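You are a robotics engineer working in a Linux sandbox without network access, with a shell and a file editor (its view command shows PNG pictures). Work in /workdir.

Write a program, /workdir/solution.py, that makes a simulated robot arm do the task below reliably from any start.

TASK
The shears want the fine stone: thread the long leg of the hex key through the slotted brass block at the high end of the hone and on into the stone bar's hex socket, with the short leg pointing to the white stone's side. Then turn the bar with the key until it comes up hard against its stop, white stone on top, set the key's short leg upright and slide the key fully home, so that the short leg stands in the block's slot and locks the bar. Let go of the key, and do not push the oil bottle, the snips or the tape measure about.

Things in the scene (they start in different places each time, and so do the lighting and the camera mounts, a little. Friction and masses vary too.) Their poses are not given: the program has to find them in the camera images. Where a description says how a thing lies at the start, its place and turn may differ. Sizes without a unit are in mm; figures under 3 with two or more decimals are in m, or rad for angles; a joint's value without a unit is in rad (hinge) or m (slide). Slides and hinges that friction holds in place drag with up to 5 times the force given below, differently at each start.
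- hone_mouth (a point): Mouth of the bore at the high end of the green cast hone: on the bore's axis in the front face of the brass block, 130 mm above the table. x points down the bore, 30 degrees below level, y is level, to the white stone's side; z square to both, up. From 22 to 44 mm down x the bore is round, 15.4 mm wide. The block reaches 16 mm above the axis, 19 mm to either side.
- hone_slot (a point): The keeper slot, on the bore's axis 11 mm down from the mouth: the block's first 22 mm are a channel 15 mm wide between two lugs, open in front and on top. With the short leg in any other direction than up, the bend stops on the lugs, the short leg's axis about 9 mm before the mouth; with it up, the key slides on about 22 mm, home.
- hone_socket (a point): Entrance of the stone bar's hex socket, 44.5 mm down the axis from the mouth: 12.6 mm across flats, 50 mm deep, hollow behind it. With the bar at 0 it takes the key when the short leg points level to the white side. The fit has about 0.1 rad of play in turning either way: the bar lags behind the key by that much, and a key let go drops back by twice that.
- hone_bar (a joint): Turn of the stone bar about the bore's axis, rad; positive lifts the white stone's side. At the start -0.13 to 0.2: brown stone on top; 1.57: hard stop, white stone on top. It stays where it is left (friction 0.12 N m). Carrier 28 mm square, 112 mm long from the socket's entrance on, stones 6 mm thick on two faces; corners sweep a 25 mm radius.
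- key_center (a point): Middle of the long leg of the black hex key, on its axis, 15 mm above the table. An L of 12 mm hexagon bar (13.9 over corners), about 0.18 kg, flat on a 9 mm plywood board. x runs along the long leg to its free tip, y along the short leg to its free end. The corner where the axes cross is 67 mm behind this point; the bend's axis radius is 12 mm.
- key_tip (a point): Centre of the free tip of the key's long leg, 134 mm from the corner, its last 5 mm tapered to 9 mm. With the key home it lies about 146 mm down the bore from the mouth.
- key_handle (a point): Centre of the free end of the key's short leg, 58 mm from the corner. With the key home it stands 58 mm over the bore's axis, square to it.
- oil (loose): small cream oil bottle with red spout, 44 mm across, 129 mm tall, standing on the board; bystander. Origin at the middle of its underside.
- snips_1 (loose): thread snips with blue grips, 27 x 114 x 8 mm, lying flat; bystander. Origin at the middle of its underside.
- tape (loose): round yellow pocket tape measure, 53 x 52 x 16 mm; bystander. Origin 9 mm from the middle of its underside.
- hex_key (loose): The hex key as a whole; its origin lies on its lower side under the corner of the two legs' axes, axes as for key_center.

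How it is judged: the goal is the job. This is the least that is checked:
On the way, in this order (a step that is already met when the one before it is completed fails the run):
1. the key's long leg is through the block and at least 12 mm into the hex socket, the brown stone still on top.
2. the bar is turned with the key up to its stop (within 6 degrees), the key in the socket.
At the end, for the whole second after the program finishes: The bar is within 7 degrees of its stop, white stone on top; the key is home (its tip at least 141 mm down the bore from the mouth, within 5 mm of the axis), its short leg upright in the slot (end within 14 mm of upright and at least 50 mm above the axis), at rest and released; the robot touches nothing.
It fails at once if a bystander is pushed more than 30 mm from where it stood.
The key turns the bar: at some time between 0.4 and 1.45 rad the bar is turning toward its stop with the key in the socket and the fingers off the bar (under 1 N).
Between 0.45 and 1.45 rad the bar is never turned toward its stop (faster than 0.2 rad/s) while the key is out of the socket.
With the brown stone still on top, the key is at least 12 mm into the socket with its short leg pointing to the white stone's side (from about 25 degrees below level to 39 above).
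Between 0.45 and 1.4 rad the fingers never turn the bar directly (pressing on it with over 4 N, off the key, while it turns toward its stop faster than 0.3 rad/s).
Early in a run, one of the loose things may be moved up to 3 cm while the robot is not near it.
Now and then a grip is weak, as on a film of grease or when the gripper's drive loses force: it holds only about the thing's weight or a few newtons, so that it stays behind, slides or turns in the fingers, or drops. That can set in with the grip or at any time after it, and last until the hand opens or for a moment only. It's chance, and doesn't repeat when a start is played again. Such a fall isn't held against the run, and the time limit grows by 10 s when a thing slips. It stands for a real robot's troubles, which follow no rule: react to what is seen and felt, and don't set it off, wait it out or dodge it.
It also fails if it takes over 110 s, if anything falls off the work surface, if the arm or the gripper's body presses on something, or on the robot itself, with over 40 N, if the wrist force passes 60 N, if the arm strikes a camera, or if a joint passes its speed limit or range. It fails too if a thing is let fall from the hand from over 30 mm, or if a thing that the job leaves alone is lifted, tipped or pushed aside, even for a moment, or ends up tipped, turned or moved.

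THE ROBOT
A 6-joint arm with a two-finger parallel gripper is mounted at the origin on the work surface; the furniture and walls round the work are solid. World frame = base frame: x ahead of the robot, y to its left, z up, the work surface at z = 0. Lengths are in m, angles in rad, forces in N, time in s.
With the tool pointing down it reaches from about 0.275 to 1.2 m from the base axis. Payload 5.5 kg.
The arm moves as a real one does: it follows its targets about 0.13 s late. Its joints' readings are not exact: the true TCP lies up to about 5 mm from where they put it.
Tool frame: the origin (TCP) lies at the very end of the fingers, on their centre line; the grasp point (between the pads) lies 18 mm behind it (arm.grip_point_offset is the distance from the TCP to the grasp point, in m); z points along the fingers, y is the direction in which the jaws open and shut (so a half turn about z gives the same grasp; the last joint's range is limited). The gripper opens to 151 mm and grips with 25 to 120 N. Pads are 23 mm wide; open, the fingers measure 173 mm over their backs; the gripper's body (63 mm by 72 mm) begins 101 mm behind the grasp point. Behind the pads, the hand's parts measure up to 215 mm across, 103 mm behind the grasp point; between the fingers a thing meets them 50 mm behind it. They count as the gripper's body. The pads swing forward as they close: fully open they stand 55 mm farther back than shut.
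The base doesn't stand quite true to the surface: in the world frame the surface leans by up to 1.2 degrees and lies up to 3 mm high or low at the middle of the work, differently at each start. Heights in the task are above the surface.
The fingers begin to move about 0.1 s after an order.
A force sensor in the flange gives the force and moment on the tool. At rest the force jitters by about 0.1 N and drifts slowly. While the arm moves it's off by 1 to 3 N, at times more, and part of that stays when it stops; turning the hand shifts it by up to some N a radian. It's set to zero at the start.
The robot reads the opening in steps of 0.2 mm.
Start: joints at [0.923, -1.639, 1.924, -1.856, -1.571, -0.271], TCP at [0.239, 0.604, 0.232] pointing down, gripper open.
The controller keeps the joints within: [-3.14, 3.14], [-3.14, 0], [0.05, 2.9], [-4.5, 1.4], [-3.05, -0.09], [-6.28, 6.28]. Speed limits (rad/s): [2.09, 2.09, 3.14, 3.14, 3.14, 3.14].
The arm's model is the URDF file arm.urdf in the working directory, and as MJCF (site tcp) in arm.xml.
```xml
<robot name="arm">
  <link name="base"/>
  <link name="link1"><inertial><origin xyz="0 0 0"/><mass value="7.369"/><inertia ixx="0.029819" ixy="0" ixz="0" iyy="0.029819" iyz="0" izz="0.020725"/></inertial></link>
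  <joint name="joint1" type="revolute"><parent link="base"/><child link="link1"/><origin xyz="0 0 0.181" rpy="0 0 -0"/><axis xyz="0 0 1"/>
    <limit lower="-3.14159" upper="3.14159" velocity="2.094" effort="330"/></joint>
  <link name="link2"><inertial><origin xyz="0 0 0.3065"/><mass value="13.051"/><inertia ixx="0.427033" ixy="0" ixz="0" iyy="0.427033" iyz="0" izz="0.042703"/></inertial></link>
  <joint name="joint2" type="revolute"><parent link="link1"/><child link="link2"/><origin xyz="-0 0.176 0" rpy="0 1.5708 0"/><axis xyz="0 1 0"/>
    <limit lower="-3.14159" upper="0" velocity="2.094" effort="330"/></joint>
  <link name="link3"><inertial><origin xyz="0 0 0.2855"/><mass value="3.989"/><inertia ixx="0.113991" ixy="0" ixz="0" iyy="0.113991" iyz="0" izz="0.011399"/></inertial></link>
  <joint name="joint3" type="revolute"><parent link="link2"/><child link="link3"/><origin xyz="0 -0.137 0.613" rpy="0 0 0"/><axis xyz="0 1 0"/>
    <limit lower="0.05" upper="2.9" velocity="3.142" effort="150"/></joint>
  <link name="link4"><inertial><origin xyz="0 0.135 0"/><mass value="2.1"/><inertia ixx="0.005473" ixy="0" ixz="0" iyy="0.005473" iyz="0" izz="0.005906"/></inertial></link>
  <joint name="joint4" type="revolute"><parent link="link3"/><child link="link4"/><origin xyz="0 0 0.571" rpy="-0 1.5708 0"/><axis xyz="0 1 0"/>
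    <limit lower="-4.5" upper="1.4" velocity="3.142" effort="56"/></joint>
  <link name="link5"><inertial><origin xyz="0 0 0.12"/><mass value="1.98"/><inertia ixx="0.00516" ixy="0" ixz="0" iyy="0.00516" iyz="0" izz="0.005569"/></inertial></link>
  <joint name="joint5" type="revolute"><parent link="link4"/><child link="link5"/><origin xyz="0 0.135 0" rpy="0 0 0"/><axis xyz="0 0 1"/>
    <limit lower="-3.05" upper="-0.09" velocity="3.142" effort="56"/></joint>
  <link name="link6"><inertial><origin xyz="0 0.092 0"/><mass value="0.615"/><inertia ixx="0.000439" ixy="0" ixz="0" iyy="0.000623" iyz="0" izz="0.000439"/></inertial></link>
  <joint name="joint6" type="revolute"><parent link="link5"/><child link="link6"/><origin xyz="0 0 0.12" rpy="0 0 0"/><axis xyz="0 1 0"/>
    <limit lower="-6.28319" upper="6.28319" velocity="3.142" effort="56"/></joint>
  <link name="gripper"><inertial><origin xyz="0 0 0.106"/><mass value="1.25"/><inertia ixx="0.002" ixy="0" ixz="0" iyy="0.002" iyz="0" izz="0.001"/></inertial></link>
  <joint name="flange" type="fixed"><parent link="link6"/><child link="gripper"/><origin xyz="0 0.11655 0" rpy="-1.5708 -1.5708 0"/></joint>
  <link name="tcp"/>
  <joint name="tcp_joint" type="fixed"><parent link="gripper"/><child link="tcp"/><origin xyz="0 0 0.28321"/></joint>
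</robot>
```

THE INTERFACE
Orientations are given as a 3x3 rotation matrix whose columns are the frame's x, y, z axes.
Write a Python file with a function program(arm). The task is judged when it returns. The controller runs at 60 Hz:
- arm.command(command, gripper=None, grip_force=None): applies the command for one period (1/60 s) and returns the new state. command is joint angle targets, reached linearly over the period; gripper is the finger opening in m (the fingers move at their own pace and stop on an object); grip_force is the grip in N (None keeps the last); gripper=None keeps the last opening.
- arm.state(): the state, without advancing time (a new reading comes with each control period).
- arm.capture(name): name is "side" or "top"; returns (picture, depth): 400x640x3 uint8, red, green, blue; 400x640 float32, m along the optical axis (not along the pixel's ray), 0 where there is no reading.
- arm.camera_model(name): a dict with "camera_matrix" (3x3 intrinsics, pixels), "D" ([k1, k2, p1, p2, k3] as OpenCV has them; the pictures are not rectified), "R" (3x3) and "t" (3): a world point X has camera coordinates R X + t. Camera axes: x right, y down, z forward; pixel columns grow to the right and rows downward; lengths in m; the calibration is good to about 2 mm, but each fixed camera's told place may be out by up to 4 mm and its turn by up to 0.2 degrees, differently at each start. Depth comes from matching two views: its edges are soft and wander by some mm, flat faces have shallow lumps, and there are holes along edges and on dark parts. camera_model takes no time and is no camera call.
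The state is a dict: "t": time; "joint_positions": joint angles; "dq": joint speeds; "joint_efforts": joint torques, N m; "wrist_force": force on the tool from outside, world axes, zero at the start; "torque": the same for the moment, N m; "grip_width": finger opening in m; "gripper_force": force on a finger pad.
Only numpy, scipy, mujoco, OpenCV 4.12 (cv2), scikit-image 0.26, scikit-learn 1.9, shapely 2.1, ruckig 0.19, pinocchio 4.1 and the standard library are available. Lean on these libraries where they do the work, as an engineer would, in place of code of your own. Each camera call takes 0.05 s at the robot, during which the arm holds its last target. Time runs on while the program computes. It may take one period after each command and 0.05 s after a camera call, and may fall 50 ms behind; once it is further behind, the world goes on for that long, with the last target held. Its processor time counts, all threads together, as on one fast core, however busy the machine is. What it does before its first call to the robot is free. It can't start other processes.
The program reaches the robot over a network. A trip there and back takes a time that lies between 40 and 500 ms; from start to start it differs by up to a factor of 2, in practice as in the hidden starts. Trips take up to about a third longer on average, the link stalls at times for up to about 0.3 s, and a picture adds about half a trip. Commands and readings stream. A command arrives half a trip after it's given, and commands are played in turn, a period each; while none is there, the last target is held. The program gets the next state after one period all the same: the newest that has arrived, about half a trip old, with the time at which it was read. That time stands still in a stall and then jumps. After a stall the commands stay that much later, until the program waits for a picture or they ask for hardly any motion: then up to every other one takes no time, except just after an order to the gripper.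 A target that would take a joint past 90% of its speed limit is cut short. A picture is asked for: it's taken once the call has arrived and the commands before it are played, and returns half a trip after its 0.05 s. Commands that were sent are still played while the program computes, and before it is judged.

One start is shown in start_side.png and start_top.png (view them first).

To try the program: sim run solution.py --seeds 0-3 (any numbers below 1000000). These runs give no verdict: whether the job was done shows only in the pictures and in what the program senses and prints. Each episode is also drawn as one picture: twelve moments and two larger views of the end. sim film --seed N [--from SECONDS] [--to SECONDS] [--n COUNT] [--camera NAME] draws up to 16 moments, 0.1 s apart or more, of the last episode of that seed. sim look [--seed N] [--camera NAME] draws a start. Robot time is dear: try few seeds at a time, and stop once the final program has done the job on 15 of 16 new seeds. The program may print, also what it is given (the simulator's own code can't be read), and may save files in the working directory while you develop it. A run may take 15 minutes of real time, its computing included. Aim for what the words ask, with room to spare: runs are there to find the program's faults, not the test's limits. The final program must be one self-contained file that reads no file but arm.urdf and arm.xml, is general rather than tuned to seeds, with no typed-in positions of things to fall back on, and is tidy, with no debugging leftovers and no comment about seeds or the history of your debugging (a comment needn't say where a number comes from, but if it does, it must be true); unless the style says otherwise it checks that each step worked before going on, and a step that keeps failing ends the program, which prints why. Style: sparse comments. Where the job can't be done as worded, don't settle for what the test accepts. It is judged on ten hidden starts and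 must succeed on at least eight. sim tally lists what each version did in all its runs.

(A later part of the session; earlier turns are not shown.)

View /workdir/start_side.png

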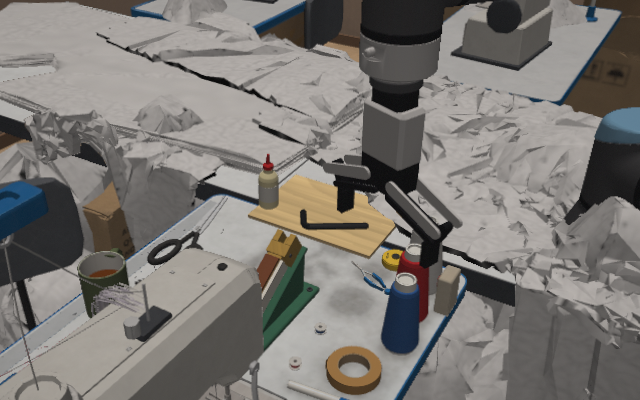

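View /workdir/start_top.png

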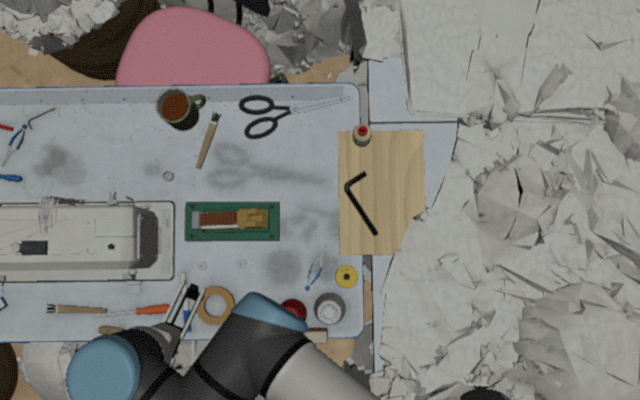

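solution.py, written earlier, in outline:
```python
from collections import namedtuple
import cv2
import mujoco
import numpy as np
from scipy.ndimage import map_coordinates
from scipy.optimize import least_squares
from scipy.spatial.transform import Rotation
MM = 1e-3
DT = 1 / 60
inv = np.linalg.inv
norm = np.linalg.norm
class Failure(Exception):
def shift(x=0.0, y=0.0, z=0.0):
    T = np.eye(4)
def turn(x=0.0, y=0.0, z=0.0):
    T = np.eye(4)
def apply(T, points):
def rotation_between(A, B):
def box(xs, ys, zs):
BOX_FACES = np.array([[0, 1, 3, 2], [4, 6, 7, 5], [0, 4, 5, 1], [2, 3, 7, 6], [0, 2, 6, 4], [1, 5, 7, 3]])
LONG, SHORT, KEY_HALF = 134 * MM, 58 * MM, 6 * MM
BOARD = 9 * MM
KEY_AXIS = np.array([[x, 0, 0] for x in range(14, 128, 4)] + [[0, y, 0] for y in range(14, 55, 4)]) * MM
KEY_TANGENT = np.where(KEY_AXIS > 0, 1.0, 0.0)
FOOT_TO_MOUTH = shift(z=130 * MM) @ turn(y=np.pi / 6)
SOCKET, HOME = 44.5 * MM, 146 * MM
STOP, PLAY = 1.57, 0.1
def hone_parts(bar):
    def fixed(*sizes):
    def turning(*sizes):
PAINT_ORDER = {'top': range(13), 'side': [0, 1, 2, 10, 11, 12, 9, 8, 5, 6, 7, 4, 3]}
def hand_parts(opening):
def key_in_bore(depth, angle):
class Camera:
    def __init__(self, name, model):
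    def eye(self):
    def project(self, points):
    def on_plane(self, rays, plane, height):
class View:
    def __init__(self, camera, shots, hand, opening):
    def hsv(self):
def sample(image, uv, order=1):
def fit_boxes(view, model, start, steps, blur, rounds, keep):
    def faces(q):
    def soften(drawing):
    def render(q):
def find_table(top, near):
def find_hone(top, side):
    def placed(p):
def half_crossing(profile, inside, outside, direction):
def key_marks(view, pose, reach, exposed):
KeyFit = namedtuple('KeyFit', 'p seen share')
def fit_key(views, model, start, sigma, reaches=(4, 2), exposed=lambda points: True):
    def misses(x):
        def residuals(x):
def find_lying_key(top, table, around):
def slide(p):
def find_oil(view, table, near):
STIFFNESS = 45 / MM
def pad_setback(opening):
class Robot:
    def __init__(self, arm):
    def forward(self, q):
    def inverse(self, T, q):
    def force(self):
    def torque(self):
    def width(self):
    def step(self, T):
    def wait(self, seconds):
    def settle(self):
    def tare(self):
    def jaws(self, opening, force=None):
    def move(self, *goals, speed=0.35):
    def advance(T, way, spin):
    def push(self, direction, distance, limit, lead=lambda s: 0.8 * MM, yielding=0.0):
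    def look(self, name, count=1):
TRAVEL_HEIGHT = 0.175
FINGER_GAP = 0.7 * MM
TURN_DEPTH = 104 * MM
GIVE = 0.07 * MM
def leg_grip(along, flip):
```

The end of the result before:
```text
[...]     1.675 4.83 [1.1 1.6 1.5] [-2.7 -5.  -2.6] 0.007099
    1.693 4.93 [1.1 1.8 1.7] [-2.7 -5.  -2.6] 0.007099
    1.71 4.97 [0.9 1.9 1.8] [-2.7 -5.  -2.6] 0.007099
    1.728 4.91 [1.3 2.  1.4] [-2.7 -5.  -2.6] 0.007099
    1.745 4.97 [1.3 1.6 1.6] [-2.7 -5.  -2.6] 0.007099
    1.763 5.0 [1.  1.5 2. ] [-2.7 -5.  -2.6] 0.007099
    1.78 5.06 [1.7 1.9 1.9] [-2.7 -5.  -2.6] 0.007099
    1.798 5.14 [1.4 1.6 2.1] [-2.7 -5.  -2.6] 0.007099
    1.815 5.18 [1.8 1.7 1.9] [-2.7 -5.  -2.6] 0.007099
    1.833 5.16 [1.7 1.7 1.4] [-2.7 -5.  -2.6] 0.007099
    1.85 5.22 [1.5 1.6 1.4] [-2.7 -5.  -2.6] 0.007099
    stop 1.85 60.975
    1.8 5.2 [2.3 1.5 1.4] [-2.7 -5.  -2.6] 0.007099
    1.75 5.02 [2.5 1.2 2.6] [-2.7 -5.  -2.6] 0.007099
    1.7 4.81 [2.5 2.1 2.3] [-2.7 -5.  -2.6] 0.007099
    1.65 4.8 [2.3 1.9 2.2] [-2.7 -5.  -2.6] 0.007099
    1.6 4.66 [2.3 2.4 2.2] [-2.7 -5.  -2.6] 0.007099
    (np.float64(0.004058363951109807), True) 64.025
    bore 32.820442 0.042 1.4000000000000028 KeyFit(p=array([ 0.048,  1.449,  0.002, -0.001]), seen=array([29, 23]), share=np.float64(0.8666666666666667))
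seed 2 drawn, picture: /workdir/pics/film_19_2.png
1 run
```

```bash
cd /workdir; cat > dev/log.py <<'E'
import sys; sys.path.insert(0,'.')
import pickle,numpy as np,cv2,mujoco
from solution import *
np.set_printoptions(suppress=True,linewidth=200,precision=3)
m=mujoco.MjModel.from_xml_path('arm.xml'); d=mujoco.MjData(m)
def fk(q):
    d.qpos[:]=q; mujoco.mj_kinematics(m,d); T=shift(*d.site_xpos[0]); T[:3,:3]=d.site_xmat[0].reshape(3,3); return T
def load(n):
    f=open('dev/logs/%s.pkl'%n,'rb'); o=[]
    while True:
        try:o.append(pickle.load(f))
        except Exception: return o
def crops(L,centre=None,first=0):
    cams={n:Camera(n,L[0][1][n]) for n in('top','side')}; T=[]
    for e in [e for e in L if e[0]=='c'][first:]:
        P=fk(e[3]['joint_positions']); u=np.int32(cams[e[1]].project(P[:3,3] if centre is None else centre))
        im=cv2.getRectSubPix(e[2][0][...,::-1].copy(),(150,150),(float(u[0]),float(u[1])))
        im=cv2.resize(cv2.convertScaleAbs(im,alpha=1.4),None,fx=3,fy=3,interpolation=cv2.INTER_CUBIC); cv2.putText(im,'%.1f'%e[3]['t'],(5,20),0,.7,(0,0,255),2); T.append(im)
    T+=[T[0]*0]*(-len(T)%4)
    cv2.imwrite('dev/a.png',np.vstack([np.hstack(T[i:i+4]) for i in range(0,len(T),4)]))
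if __name__=='__main__':
    L=load(sys.argv[1])
    if len(sys.argv)>3:
        S=[e for e in L if e[0]=='s' and float(sys.argv[2])<=e[3]['t']<=float(sys.argv[3])]
        for e in S[::int(sys.argv[4])]:
            s=e[3]; A=fk(s['joint_positions']); print('%.2f'%s['t'],(A[:3,3]*1e3).round(1),(apply(inv(A),fk(e[1])[:3,3])*1e3).round(1),(s['wrist_force']@A[:3,:3]).round(1),(s['torque']@A[:3,:3]).round(2),round(s['grip_width']*1e3,1),round(s['gripper_force']))
    else: crops(L,first=int(sys.argv[2]))
E
python3 dev/log.py 350757 4; python3 dev/log.py 350757 11 18 6
```

View /workdir/dev/a.png

View /workdir/pics/film_19_2.png

```text
11.01 [557.5 206.8   9.6] [0.  0.  0.6] [-1.3  0.5 -0.5] [-0.03 -0.02  0.01] 40.1 0
11.12 [557.5 206.8   9.3] [ 0.  -0.   0.6] [-1.2  0.3 -0.3] [-0.03 -0.03  0.01] 40.1 0
11.22 [557.5 206.8   9.1] [0.  0.  0.6] [-1.1  0.7 -0.4] [-0.03 -0.02  0.03] 40.1 0
11.32 [557.5 206.8   8.9] [ 0.  -0.   0.7] [-1.   0.3 -0.6] [-0.03 -0.02  0.02] 40.1 0
11.43 [557.5 206.8   8.6] [ 0.  -0.   0.7] [-1.4  0.3 -0.6] [-0.03 -0.03  0.02] 40.1 0
11.53 [557.5 206.8   8.3] [ 0.  -0.   0.7] [-1.2  0.3 -0.3] [-0.03 -0.02  0.02] 40.1 0
11.62 [557.4 206.8   8.1] [0.  0.  0.6] [-1.   0.4 -0.2] [-0.02 -0.02  0.02] 40.1 0
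11.73 [557.5 206.9   7.9] [-0.   0.   0.6] [-1.3  0.6 -0.3] [-0.03 -0.02  0.01] 40.1 0
11.83 [557.4 206.9   7.7] [0.  0.  0.7] [-1.2  0.7 -0.6] [-0.03 -0.03  0.02] 40.1 0
11.91 [557.5 206.8   7.5] [0.  0.  0.7] [-0.9  0.4 -0.4] [-0.03 -0.03  0.02] 40.1 0
12.00 [557.5 206.8   7.3] [0.  0.  0.6] [-0.9  0.6 -0.6] [-0.03 -0.02  0.01] 40.1 0
12.12 [557.4 206.9   7. ] [0.  0.  0.6] [-1.1  0.6 -0.4] [-0.02 -0.03  0.02] 40.1 0
12.23 [557.5 206.8   6.8] [ 0.  -0.   0.6] [-1.   0.8 -0.5] [-0.02 -0.03  0.01] 40.1 0
12.31 [557.5 206.9   6.6] [0.  0.  0.6] [-1.   0.6 -0.2] [-0.03 -0.03  0.01] 40.1 0
12.39 [557.5 206.9   6.4] [-0.  -0.   0.7] [-1.1  0.5 -0.5] [-0.03 -0.02  0.02] 40.1 0
12.51 [557.5 206.9   6.1] [-0.  -0.   0.6] [-1.2  0.6 -0.5] [-0.02 -0.03  0.01] 40.1 0
12.63 [557.5 206.9   5.9] [-0.   0.   0.6] [-1.3  0.8 -0.4] [-0.03 -0.02  0.02] 40.1 0
12.71 [557.5 206.9   5.7] [-0.  -0.   0.6] [-1.1  0.7 -0.6] [-0.03 -0.02  0.02] 40.1 0
12.81 [557.5 206.9   5.5] [0.  0.  0.6] [-1.2  0.4 -0.5] [-0.02 -0.02  0.02] 40.1 0
12.93 [557.5 206.9   5.2] [-0.  -0.   0.7] [-1.2  0.4 -0.5] [-0.03 -0.02  0.02] 40.1 0
13.01 [557.5 206.9   5.1] [-0.  -0.   0.7] [-1.   0.4 -0.4] [-0.03 -0.02  0.02] 40.1 0
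13.13 [557.5 206.9   4.8] [-0.  -0.   0.6] [-2.5 -0.6 -4.4] [ 0.38 -0.52 -0.  ] 40.1 2
13.22 [557.5 206.9   4.7] [-0.  -0.1 -3.4] [ -5.6  -3.1 -11.9] [ 1.5  -1.75 -0.03] 40.1 6
13.32 [557.6 206.9   4.7] [-0.1 -0.1 -3.3] [ -7.5  -4.3 -15.8] [ 2.12 -2.41 -0.05] 40.1 8
13.42 [557.4 206.9   6.4] [ 0.   0.  -1.7] [-1.6  0.3 -0.4] [-0.03 -0.02  0.02] 40.1 0
13.53 [557.6 206.8   7.8] [-0.1 -0.1 -0.2] [-1.1 -0.1  0.1] [-0.03 -0.02  0.02] 40.1 0
13.63 [557.5 206.8   8.1] [-0. -0. -0.] [-1.   0.5 -0. ] [-0.02 -0.03  0.02] 37.3 0
13.73 [557.5 206.8   8.1] [ 0. -0. -0.] [-0.9  0.1 -0.1] [-0.03 -0.01  0.02] 21.8 0
13.83 [557.8 206.7   8.6] [-0.2 -0.3  0.5] [-19.6 -12.6 -44. ] [ 5.35 -7.24  0.24] 7.3 62
13.92 [558.  206.8   8.9] [-0.3 -0.4  0.8] [ -9.6  -6.1 -23.4] [ 2.57 -3.49  0.19] 7.1 62
14.03 [558.  206.8   8.8] [-0.3 -0.4  0.8] [ -9.5  -6.  -23.1] [ 2.53 -3.44  0.19] 7.1 62
14.12 [558.  206.8   8.9] [-0.3 -0.4  0.2] [ -9.9  -5.8 -22.9] [ 2.52 -3.45  0.19] 7.1 62
14.23 [558.  206.8   8.8] [-0.3 -0.4 -5. ] [ -9.7  -5.9 -23.4] [ 2.53 -3.44  0.2 ] 7.1 62
14.33 [557.9 206.8   9. ] [ -0.2  -0.3 -17.2] [ -5.2  -3.2 -12.6] [ 1.34 -1.79  0.2 ] 6.9 62
14.43 [557.4 206.8   9.7] [  0.    0.  -36.1] [-1.   0.6  3.1] [ 0.02 -0.07  0.01] 6.6 63
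14.53 [557.  206.7  14.8] [  0.3   0.3 -56.2] [-1.4 -0.3  4. ] [ 0.   -0.06  0.02] 6.6 63
14.61 [556.8 206.5  24.5] [  0.4   0.3 -74.2] [-0.7  0.1  3.6] [ 0.   -0.05  0.01] 6.6 63
14.72 [557.  206.3  46.2] [  0.2   0.2 -79.1] [-0.9 -0.   2.7] [-0.01 -0.05  0.01] 6.6 63
14.82 [557.2 206.   68.6] [  0.    0.  -79.1] [-1.5 -0.1  3. ] [ 0.   -0.05  0.02] 6.6 63
14.92 [557.3 205.6  95.5] [ -0.1  -0.1 -67.8] [-1.8 -0.8  1.9] [-0.01 -0.05  0.02] 6.6 63
15.03 [557.5 205.2 125.9] [ -0.2  -0.2 -45.4] [-1.7  0.4  1. ] [-0.01 -0.04  0.01] 6.6 63
15.13 [557.5 204.9 147.5] [ -0.3  -0.3 -25.9] [-0.9  0.1  0.1] [-0.   -0.04  0.02] 6.6 63
15.22 [557.4 204.7 161.5] [ -0.3  -0.3 -11.9] [-0.5  0.4  0.6] [-0.   -0.05  0.01] 6.6 63
15.32 [557.3 204.5 169.8] [-0.1 -0.4 -3.6] [-0.7 -0.3  0.3] [-0.01 -0.05  0.02] 6.6 63
15.43 [557.  204.5 172.6] [ 0.5 -0.8 -1. ] [-0.6  0.4  1.4] [-0.   -0.05  0.02] 6.6 63
15.53 [556.9 204.6 173.1] [ 1.3 -1.9 -0.8] [-1.   0.1  1.7] [-0.02 -0.05  0.02] 6.6 63
15.62 [556.8 204.9 173.3] [ 2.6 -3.6 -1.3] [-0.9  0.3  1.7] [-0.03 -0.05  0.01] 6.6 63
15.72 [556.5 205.8 173.5] [ 4.  -5.7 -2. ] [-1.1  0.7  1.8] [-0.03 -0.06  0.02] 6.6 63
15.82 [556.1 207.5 174. ] [ 5.4 -8.3 -2.7] [-0.9  0.4  1.6] [-0.03 -0.09  0.02] 6.6 63
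15.93 [555.4 210.4 174.8] [  6.4 -10.9  -3.4] [-0.9  0.9  1.5] [-0.01 -0.13  0.02] 6.6 63
16.02 [554.6 213.4 175.6] [  7.7 -14.4  -4.5] [-1.9  1.6  1.2] [ 0.02 -0.2   0.02] 6.6 63
16.13 [553.3 218.8 177.2] [  7.4 -16.9  -5. ] [-2.1  0.7  2.1] [ 0.07 -0.29  0.02] 6.6 63
16.23 [552.1 223.4 178.4] [  7.7 -20.8  -6.2] [-2.2  1.7  1.5] [ 0.06 -0.38  0.02] 6.6 63
16.33 [550.5 229.9 180.2] [  6.4 -24.   -7.2] [-1.6  1.5  1.1] [ 0.1  -0.5   0.02] 6.6 63
16.41 [549.2 235.3 181.7] [  5.4 -28.4  -8.7] [-2.1  1.9  1.4] [ 0.13 -0.61  0.02] 6.6 63
16.53 [546.5 245.6 184.5] [  1.5 -28.3  -9.3] [-3.2  2.2  1.1] [ 0.15 -0.82  0.02] 6.6 63
16.63 [544.2 254.6 186.9] [ -1.9 -28.9 -10.5] [-3.7  1.6  0.8] [ 0.13 -1.01  0.02] 6.6 63
16.69 [542.8 260.  188.4] [ -4.6 -32.9 -12.8] [-4.1  2.2  1.2] [ 0.12 -1.12  0.03] 6.6 63
16.79 [540.3 269.7 191.1] [ -8.7 -31.5 -14. ] [-3.9  3.1  1. ] [ 0.06 -1.31  0.03] 6.6 63
16.79 [540.3 269.7 191.1] [-11.2 -40.3 -17.8] [-3.9  3.1  1. ] [ 0.06 -1.31  0.03] 6.6 63
17.03 [534.7 290.9 196.8] [-14.3 -24.  -15.3] [-4.8  1.9  0.9] [ 0.13 -1.89  0.05] 6.6 63
17.12 [533.9 294.7 198.1] [-17.8 -25.9 -17.7] [-3.3  4.6  1.4] [-0.41 -1.47  0.02] 6.6 63
17.19 [532.7 299.2 199.5] [-20.6 -25.9 -19.7] [-3.3  4.9  0.3] [-0.36 -1.63  0.02] 6.6 63
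17.32 [530.  310.  202.4] [-20.2 -18.8 -18.7] [-3.7  3.4 -0.5] [-0.45 -1.87  0.03] 6.6 63
17.43 [527.4 320.  205.1] [-18.  -12.7 -16.8] [-4.1  4.8  0.5] [-0.6  -1.97  0.04] 6.6 63
17.53 [525.5 327.9 207.3] [-15.7  -8.5 -14.9] [-3.8  4.2 -0.3] [-0.74 -2.    0.03] 6.6 63
17.62 [523.9 334.3 209.1] [-13.2  -5.6 -12.9] [-2.7  4.9 -0.4] [-0.86 -2.02  0.03] 6.6 63
17.73 [522.4 340.8 211. ] [-9.7 -3.  -9.9] [-3.3  5.7  0.2] [-0.98 -2.03  0.03] 6.6 63
17.82 [521.3 345.2 212.3] [-7.1 -1.7 -7.4] [-3.3  4.8 -0.2] [-1.07 -2.02  0.02] 6.6 63
17.91 [520.5 348.5 213.2] [-5.7 -0.4 -3.9] [-2.4  5.7 -0.5] [-1.13 -2.01  0.02] 6.6 63
```

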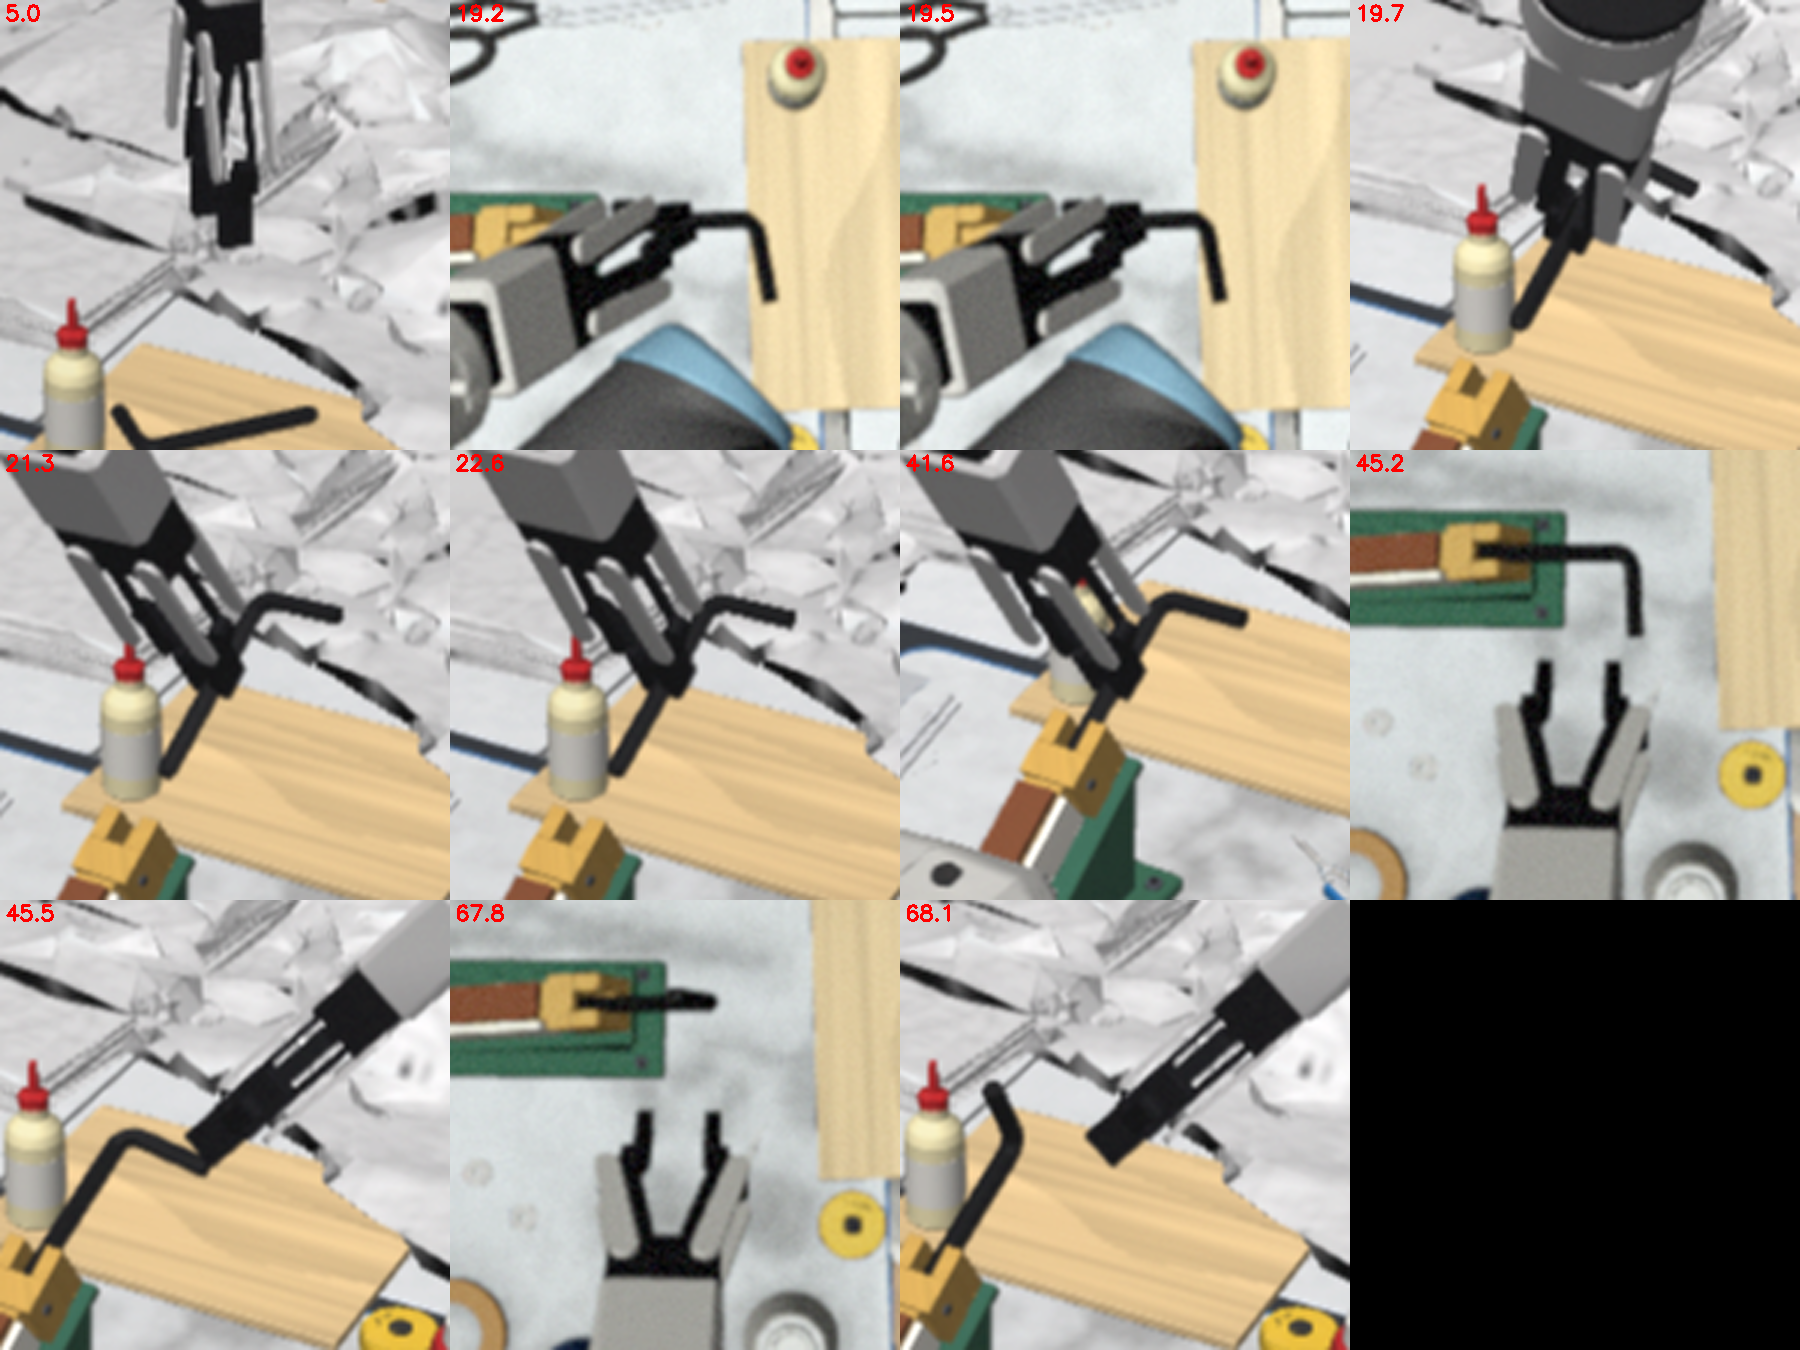

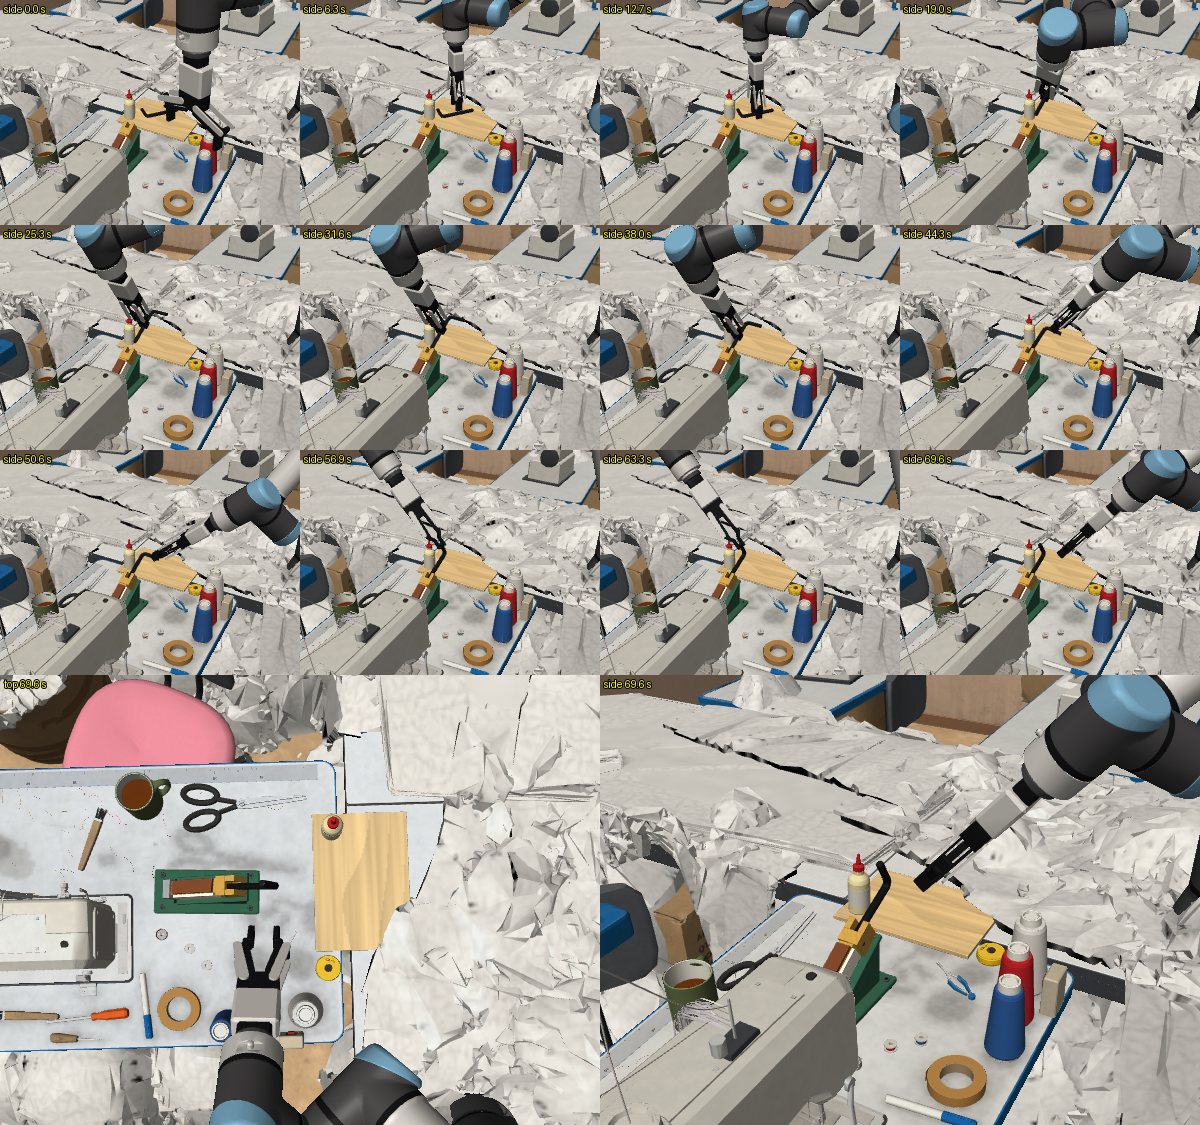

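```bash
cd /workdir; cat > dev/t.py <<'E'
import sys; sys.path.insert(0,'dev')
from log import *
L=load(350757); C=[e for e in L if e[0]=='c']; print([(e[1],e[3]['t']) for e in C[:6]])
cv2.imwrite('dev/a.png',np.hstack([cv2.resize(C[i][2][0][y:y+150,x:x+180,::-1],None,fx=2.5,fy=2.5) for i,x,y in((0,290,110),(3,290,110),(2,220,140),(4,220,140))]))
E
python3 dev/t.py;  python3 dev/log.py 350757 22 42 30
```

View /workdir/dev/a.png

```text
[('top', 0.4), ('top', 0.6583), ('side', 0.9583), ('top', 1.7583), ('side', 4.9667), ('top', 19.1917)]
22.01 [515.  354.2 178.1] [ 0.1 -0.1  0.1] [-1.9  4.9  1.2] [ 0.17 -1.78  0.02] 6.6 63
22.77 [514.9 354.1 177.9] [-0.8 -0.1 -0.1] [-2.1  4.7  1.1] [ 0.21 -1.8   0.02] 6.6 63
23.27 [515.  355.7 177. ] [-1.1 -0.1 -0.1] [-2.1  5.2  1. ] [ 0.2  -1.8   0.02] 6.6 63
23.77 [515.1 357.5 175.9] [-1.1 -0.1 -0.1] [-2.1  5.   0.6] [ 0.22 -1.82  0.02] 6.6 63
24.24 [515.2 359.3 175. ] [-1.2 -0.1 -0.1] [-2.1  5.   0.6] [ 0.2  -1.81  0.02] 6.6 63
24.76 [515.2 361.1 174. ] [-1.2 -0.1 -0.1] [-1.9  5.1  0.9] [ 0.21 -1.81  0.02] 6.6 63
25.25 [515.3 362.8 173. ] [-0.9 -0.1 -0.1] [-2.1  5.1  1.4] [ 0.22 -1.83  0.02] 6.6 63
25.78 [515.4 364.4 172.1] [-1.1 -0.1 -0.1] [-2.2  4.9  0.9] [ 0.22 -1.81  0.02] 6.6 63
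26.27 [515.5 366.1 171.2] [-1.1 -0.1 -0.1] [-1.8  5.2  1. ] [ 0.21 -1.81  0.02] 6.6 63
26.78 [515.5 367.5 170.4] [-1.2 -0.1 -0.1] [-1.5  5.1  1.4] [ 0.21 -1.81  0.01] 6.6 63
27.24 [515.6 369.1 169.5] [-1.1 -0.1 -0.1] [-1.9  5.2  1.6] [ 0.22 -1.81  0.01] 6.6 63
27.78 [515.7 371.  168.4] [-1.1 -0.1 -0.1] [-1.8  5.1  0.9] [ 0.21 -1.81  0.02] 6.6 63
28.27 [515.7 372.8 167.4] [-1.1 -0.1 -0.2] [-2.2  5.2  1. ] [ 0.21 -1.8   0.01] 6.6 63
28.77 [515.8 374.5 166.5] [-1.1 -0.1 -0.1] [-2.  5.  1.] [ 0.21 -1.81  0.01] 6.6 63
29.25 [515.9 376.2 165.5] [-1.1 -0.1 -0.1] [-1.8  5.   1.1] [ 0.21 -1.81  0.01] 6.6 63
29.78 [516.  378.1 164.5] [-1.2 -0.1 -0.1] [-2.   5.3  1. ] [ 0.21 -1.81  0.01] 6.6 63
30.27 [516.  379.9 163.5] [-1.1 -0.1 -0.1] [-1.7  5.3  1. ] [ 0.21 -1.81  0.02] 6.6 63
30.63 [516.1 381.2 162.7] [-1.2 -0.1 -0.1] [-2.   5.7  1.2] [ 0.21 -1.8   0.01] 6.6 63
31.28 [516.1 382.5 162. ] [-1.2 -0.1 -0.1] [-2.1  5.   1.3] [ 0.22 -1.8   0.02] 6.6 63
31.75 [516.2 384.2 161.1] [-1.1 -0.1 -0.1] [-1.8  4.7  1.3] [ 0.21 -1.81  0.03] 6.6 63
32.27 [516.3 386.  160. ] [-1.1 -0.1 -0.1] [-2.2  5.   1.3] [ 0.21 -1.81  0.02] 6.6 63
32.77 [516.4 387.7 159.1] [-1.2 -0.1 -0.1] [-1.9  5.4  0.9] [ 0.21 -1.82  0.02] 6.6 63
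33.27 [516.4 389.3 158.1] [-1.2 -0.1 -0.1] [-1.6  5.6  1. ] [ 0.15 -1.71  0.01] 6.6 63
33.78 [516.4 391.  157.2] [-1.2 -0.2 -0.1] [ 1.5  7.  -0.4] [-0.33 -0.51 -0.05] 6.6 63
34.27 [516.4 392.9 156.3] [-1.1 -0.2 -0.1] [-0.6  7.3 -0.1] [-0.7  -1.27 -0.13] 6.6 63
34.77 [516.4 394.4 155.4] [-1.2 -0.2 -0.1] [-0.3  7.6 -0.3] [-0.76 -1.2  -0.13] 6.6 63
35.28 [516.4 396.2 154.5] [-1.1 -0.3 -0.1] [ 0.1  7.4 -0.5] [-0.79 -1.18 -0.14] 6.6 63
35.78 [516.5 397.9 153.5] [-1.2 -0.2 -0.1] [-0.2  7.3 -1. ] [-0.8  -1.15 -0.13] 6.6 63
36.28 [516.5 399.8 152.5] [-1.1 -0.3 -0.1] [-0.7  7.7 -0.9] [-0.8  -1.14 -0.13] 6.6 63
36.77 [516.5 401.4 151.7] [-1.2 -0.2 -0.1] [-0.   7.8 -1. ] [-0.79 -1.12 -0.13] 6.6 63
37.27 [516.6 403.3 150.7] [-1.1 -0.2 -0. ] [-0.5  7.3 -1.2] [-0.74 -1.14 -0.11] 6.6 63
37.59 [516.6 404.3 150.2] [-1.3 -0.2 -0.1] [ 0.1  7.3 -1.3] [-0.73 -1.12 -0.12] 6.6 63
38.28 [516.6 406.  149.3] [-1.1 -0.2 -0. ] [ 0.3  7.5 -1.1] [-0.71 -1.13 -0.12] 6.6 63
38.78 [516.6 407.9 148.4] [-1.1 -0.2 -0. ] [-0.2  7.2 -1.5] [-0.68 -1.13 -0.1 ] 6.6 63
39.27 [516.7 409.6 147.4] [-1.2 -0.2 -0. ] [-0.3  7.5 -1.3] [-0.66 -1.11 -0.1 ] 6.6 63
39.78 [516.7 411.5 146.4] [-1.2 -0.1 -0. ] [-0.1  7.2 -1.3] [-0.63 -1.17 -0.11] 6.6 63
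40.28 [516.7 413.4 145.5] [-1.1 -0.2  0. ] [-0.2  7.  -1.3] [-0.6  -1.19 -0.1 ] 6.6 63
40.77 [516.8 415.  144.6] [-1.1 -0.1  0. ] [-0.3  7.2 -1.4] [-0.57 -1.18 -0.09] 6.6 63
41.28 [516.8 416.9 143.7] [-0.4 -0.1  0. ] [-0.2  6.9 -1.7] [-0.54 -1.18 -0.07] 6.6 63
```

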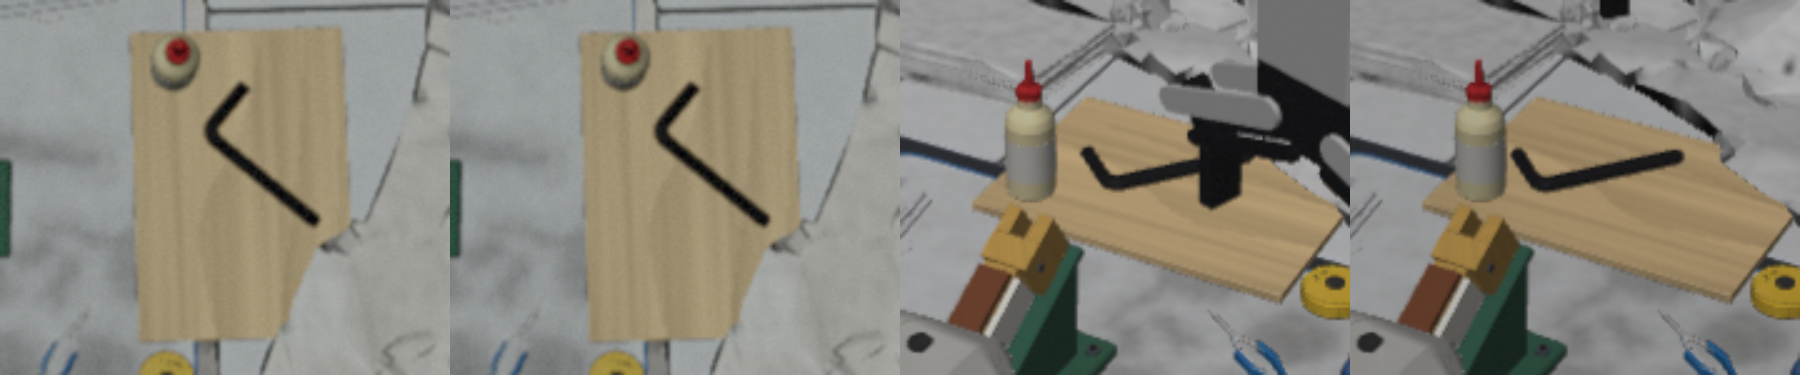

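```bash
cd /workdir; python3 dev/log.py 350757 47.5 51 5; echo; python3 dev/log.py 350757 62.8 64.8 5
```

```text
47.51 [478.7 357.7 160.4] [-0.   0.   5.8] [-2.5  1.  -2.5] [ 0.07 -2.77  0.01] 33.9 0
47.58 [481.9 358.2 158.4] [ 0.1 -0.1  2. ] [-2.3  1.  -2.5] [ 0.07 -2.77  0.  ] 33.9 0
47.67 [483.3 358.4 157.7] [ 0.1 -0.   0.4] [-2.4  1.1 -2.8] [ 0.07 -2.77  0.01] 33.9 0
47.75 [483.6 358.4 157.5] [ 0.  -0.   0.1] [-2.5  1.5 -3.2] [ 0.07 -2.77  0.01] 33.9 0
47.83 [483.7 358.4 157.5] [ 0.  -0.1 -0. ] [-2.4  1.2 -2.9] [ 0.06 -2.77 -0.  ] 33.9 0
47.92 [483.7 358.5 157.5] [ 0. -0. -0.] [-2.4  0.9 -3.1] [ 0.07 -2.77  0.01] 33.9 0
47.98 [483.7 358.5 157.5] [0. 0. 0.] [-2.2  1.  -2.5] [ 0.07 -2.76  0.  ] 33.9 0
48.08 [483.7 358.5 157.5] [-0.  0.  0.] [-2.3  1.1 -2.9] [ 0.06 -2.76  0.01] 33.9 0
48.17 [483.7 358.5 157.5] [ 0. -0. -0.] [-2.4  1.1 -2.9] [ 0.07 -2.77  0.  ] 33.9 0
48.25 [483.7 358.6 157.5] [-0.   0.1 -0. ] [-2.6 -1.7 -1.4] [ 0.99 -2.78  0.03] 25.0 1
48.33 [483.7 358.7 157.6] [-0.1  0.3 -0. ] [-2.3 -2.8 -0.7] [ 1.42 -2.82  0.03] 13.1 2
48.42 [483.7 358.6 157.6] [-0.1  0.1 -0. ] [-1.8  0.4 -2.9] [ 0.41 -2.6   0.05] 7.1 52
48.48 [483.7 358.6 157.6] [-0.1  0.1  0. ] [-2.3  0.5 -3.4] [ 0.41 -2.61  0.05] 7.1 52
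48.58 [483.7 358.6 157.6] [-0.1  0.1  0. ] [-1.9  0.5 -3.3] [ 0.4  -2.6   0.06] 7.1 52
48.67 [483.7 358.6 157.6] [-0.4 -0.8  0.4] [-2.   0.6 -3.1] [ 0.41 -2.6   0.05] 7.1 52
48.73 [483.7 358.5 157.6] [-0.9 -2.   0.9] [-1.8  0.6 -3.6] [ 0.41 -2.6   0.05] 7.1 52
48.84 [483.7 358.7 157.5] [-1.2 -3.   1.4] [-1.9  2.5 -4.8] [-0.33 -2.58  0.04] 7.1 52
48.91 [483.7 359.1 157.2] [-1.3 -3.5  1.6] [-1.5  2.7 -4.9] [-0.51 -2.51  0.05] 7.1 52
49.00 [483.8 359.8 156.8] [-1.3 -3.3  1.4] [-1.4  3.4 -5.4] [-0.91 -2.36  0.06] 7.1 52
49.07 [483.8 360.5 156.3] [-1.3 -3.4  1.4] [-1.3  5.3 -6.5] [-1.45 -2.24  0.05] 7.1 53
49.16 [483.9 361.5 155.8] [-1.3 -3.5  1.4] [-1.   6.2 -7.3] [-1.92 -2.12  0.04] 7.1 53
49.26 [483.9 362.4 155.2] [-1.2 -3.4  1.4] [-0.4  7.8 -8.6] [-2.43 -2.    0.02] 7.1 53
49.34 [484.  363.1 154.8] [-1.3 -3.6  1.4] [-0.4  8.8 -9.7] [-2.92 -1.88  0.  ] 7.1 53
49.39 [484.  363.6 154.5] [-1.3 -3.6  1.4] [ -0.1  10.  -10.4] [-3.21 -1.8  -0.01] 7.1 53
49.51 [484.1 364.7 153.9] [-1.3 -3.6  1.4] [  0.1  12.3 -11.8] [-3.95 -1.6  -0.04] 7.1 53
49.59 [484.1 365.4 153.5] [ 0.2  0.3 -0.4] [  1.  13. -13.] [-4.44 -1.47 -0.08] 7.1 54
49.67 [484.1 366.  153.1] [ 0.8  0.4 -1.4] [  1.1  13.9 -14.1] [-4.88 -1.34 -0.09] 7.1 54
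49.76 [484.2 366.8 152.6] [ 1.6  0.8 -2.6] [  1.2  14.1 -15.6] [-5.2  -1.25 -0.12] 7.1 54
49.83 [484.1 366.6 153. ] [ 1.7  0.2 -3. ] [ 0.5 -1.1 -2.5] [ 1.12 -1.3   0.01] 7.1 52
49.90 [483.7 366.6 153.9] [ 1.5 -0.3 -3. ] [ 0.7 -6.5  0.8] [ 3.36 -1.41  0.03] 7.1 52
50.01 [483.3 366.8 155.2] [ 0.9 -0.5 -2.7] [-0.1 -5.6  0.4] [ 3.2  -1.72  0.01] 7.1 52
50.08 [482.8 367.  156. ] [ 0.9 -0.8 -2.7] [-1.  -4.9 -0. ] [ 2.79 -1.77  0.  ] 7.1 52
50.17 [482.4 367.3 156.9] [ 0.8 -0.8 -2.5] [-1.  -4.  -0.4] [ 2.34 -1.79 -0.01] 7.1 52
50.26 [481.9 367.7 157.5] [ 0.8 -0.9 -2.5] [-0.6 -3.  -1.3] [ 1.98 -1.72 -0.02] 7.1 52
50.34 [481.5 368.  158.3] [ 0.8 -1.  -2.5] [-0.4 -1.9 -2.2] [ 1.6  -1.7  -0.04] 7.1 52
50.42 [481.1 368.4 158.9] [ 0.9 -1.  -2.6] [-1.1 -1.5 -2.8] [ 1.33 -1.72 -0.05] 7.1 52
50.50 [480.7 368.7 159.7] [ 0.9 -1.1 -2.6] [-1.4 -1.  -2.7] [ 1.12 -1.73 -0.05] 7.1 52
50.59 [480.3 369.2 160.5] [ 0.9 -1.1 -2.5] [-0.9 -0.9 -2.5] [ 1.15 -1.69 -0.05] 7.1 52
50.67 [480.  369.6 161.2] [ 0.9 -1.2 -2.6] [-1.4  0.2 -2.9] [ 0.98 -1.71 -0.07] 7.1 52
50.76 [479.6 370.  162. ] [ 0.9 -1.2 -2.5] [-1.7  0.1 -3.4] [ 0.72 -1.7  -0.07] 7.1 52
50.83 [479.4 370.3 162.6] [ 1.  -1.3 -2.6] [-1.7  0.8 -3.5] [ 0.62 -1.69 -0.07] 7.1 52
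50.92 [479.1 370.8 163.5] [ 0.9 -1.3 -2.5] [-1.6  0.8 -4.2] [ 0.54 -1.68 -0.08] 7.1 53

62.83 [508.1 393.7 206.2] [-0.2 -0.9  0.7] [-1.8  5.3 -2.1] [ 0.4   1.41 -0.12] 7.1 53
62.90 [508.1 394.  206. ] [-0.2 -0.9  0.7] [-1.9  5.3 -2.4] [ 0.3   1.41 -0.14] 7.1 53
62.99 [508.1 394.2 205.8] [-0.3 -1.   0.7] [-2.1  5.7 -2.7] [ 0.23  1.37 -0.15] 7.1 53
63.08 [508.1 394.5 205.7] [-0.3 -1.   0.6] [-2.   5.8 -2.9] [ 0.18  1.35 -0.16] 7.1 53
63.16 [508.2 394.8 205.5] [-0.3 -0.8  0.5] [-1.9  6.2 -3. ] [ 0.12  1.37 -0.15] 7.1 53
63.24 [508.2 395.  205.4] [-0.3 -0.9  0.6] [-1.9  6.1 -3.4] [ 0.03  1.38 -0.16] 7.1 53
63.33 [508.2 395.2 205.3] [-0.3 -1.   0.7] [-1.9  6.3 -3.2] [-0.05  1.42 -0.16] 7.1 53
63.41 [508.2 395.4 205.2] [-0.4 -1.   0.6] [-1.5  6.7 -3.6] [-0.16  1.46 -0.17] 7.1 53
63.48 [508.2 395.6 205.1] [-0.4 -1.   0.7] [-2.   7.4 -4.3] [-0.37  1.48 -0.17] 7.1 53
63.57 [508.3 395.9 205. ] [-0.4 -1.1  0.7] [-1.5  8.  -5.1] [-0.67  1.52 -0.19] 7.1 53
63.65 [508.3 396.1 204.9] [-0.4 -1.   0.7] [-1.5  8.7 -5.7] [-0.91  1.56 -0.19] 7.1 53
63.73 [508.3 396.3 204.9] [-0.4 -1.1  0.7] [-1.1  9.7 -5.9] [-1.19  1.58 -0.2 ] 7.1 53
63.83 [508.4 396.5 204.7] [-0.4 -1.1  0.7] [-1.3 10.7 -6.9] [-1.56  1.62 -0.21] 7.1 53
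63.89 [508.4 396.7 204.7] [-0.4 -1.1  0.8] [-1.1 10.8 -6.8] [-1.76  1.65 -0.21] 7.1 53
63.99 [508.4 396.9 204.6] [-0.4 -1.1  0.8] [-1.3 12.  -7.8] [-2.2   1.7  -0.23] 7.1 53
64.08 [508.4 397.1 204.6] [0.2 0.5 0.1] [-1.1 13.2 -8.6] [-2.62  1.73 -0.24] 7.1 54
64.15 [508.4 397.2 204.5] [0.2 0.6 0.1] [-0.9 13.4 -9. ] [-2.73  1.78 -0.23] 7.1 54
64.22 [508.5 397.  204.6] [0.1 0.5 0.2] [-0.8  8.8 -5.2] [-0.84  1.91 -0.19] 7.1 53
64.31 [508.5 396.9 204.6] [0.  0.4 0.2] [-1.   1.1  1.6] [1.81 1.84 0.05] 12.4 1
64.37 [508.3 396.7 204.6] [0.  0.2 0. ] [-1.4  2.9  1.2] [1.38 1.64 0.05] 21.5 0
64.49 [508.2 396.6 204.6] [ 0.  0. -0.] [-1.5  2.7  1.4] [1.38 1.64 0.05] 33.9 0
64.58 [508.2 396.6 204.6] [ 0. -0. -0.] [-1.6  2.9  1.3] [1.4  1.64 0.05] 33.9 0
64.65 [508.2 396.6 204.6] [ 0.  0. -0.] [-1.5  2.3  1.4] [1.4  1.64 0.05] 33.9 0
64.72 [508.2 396.6 204.6] [ 0.  0. -0.] [-1.3  2.5  1. ] [1.39 1.64 0.05] 33.9 0
```

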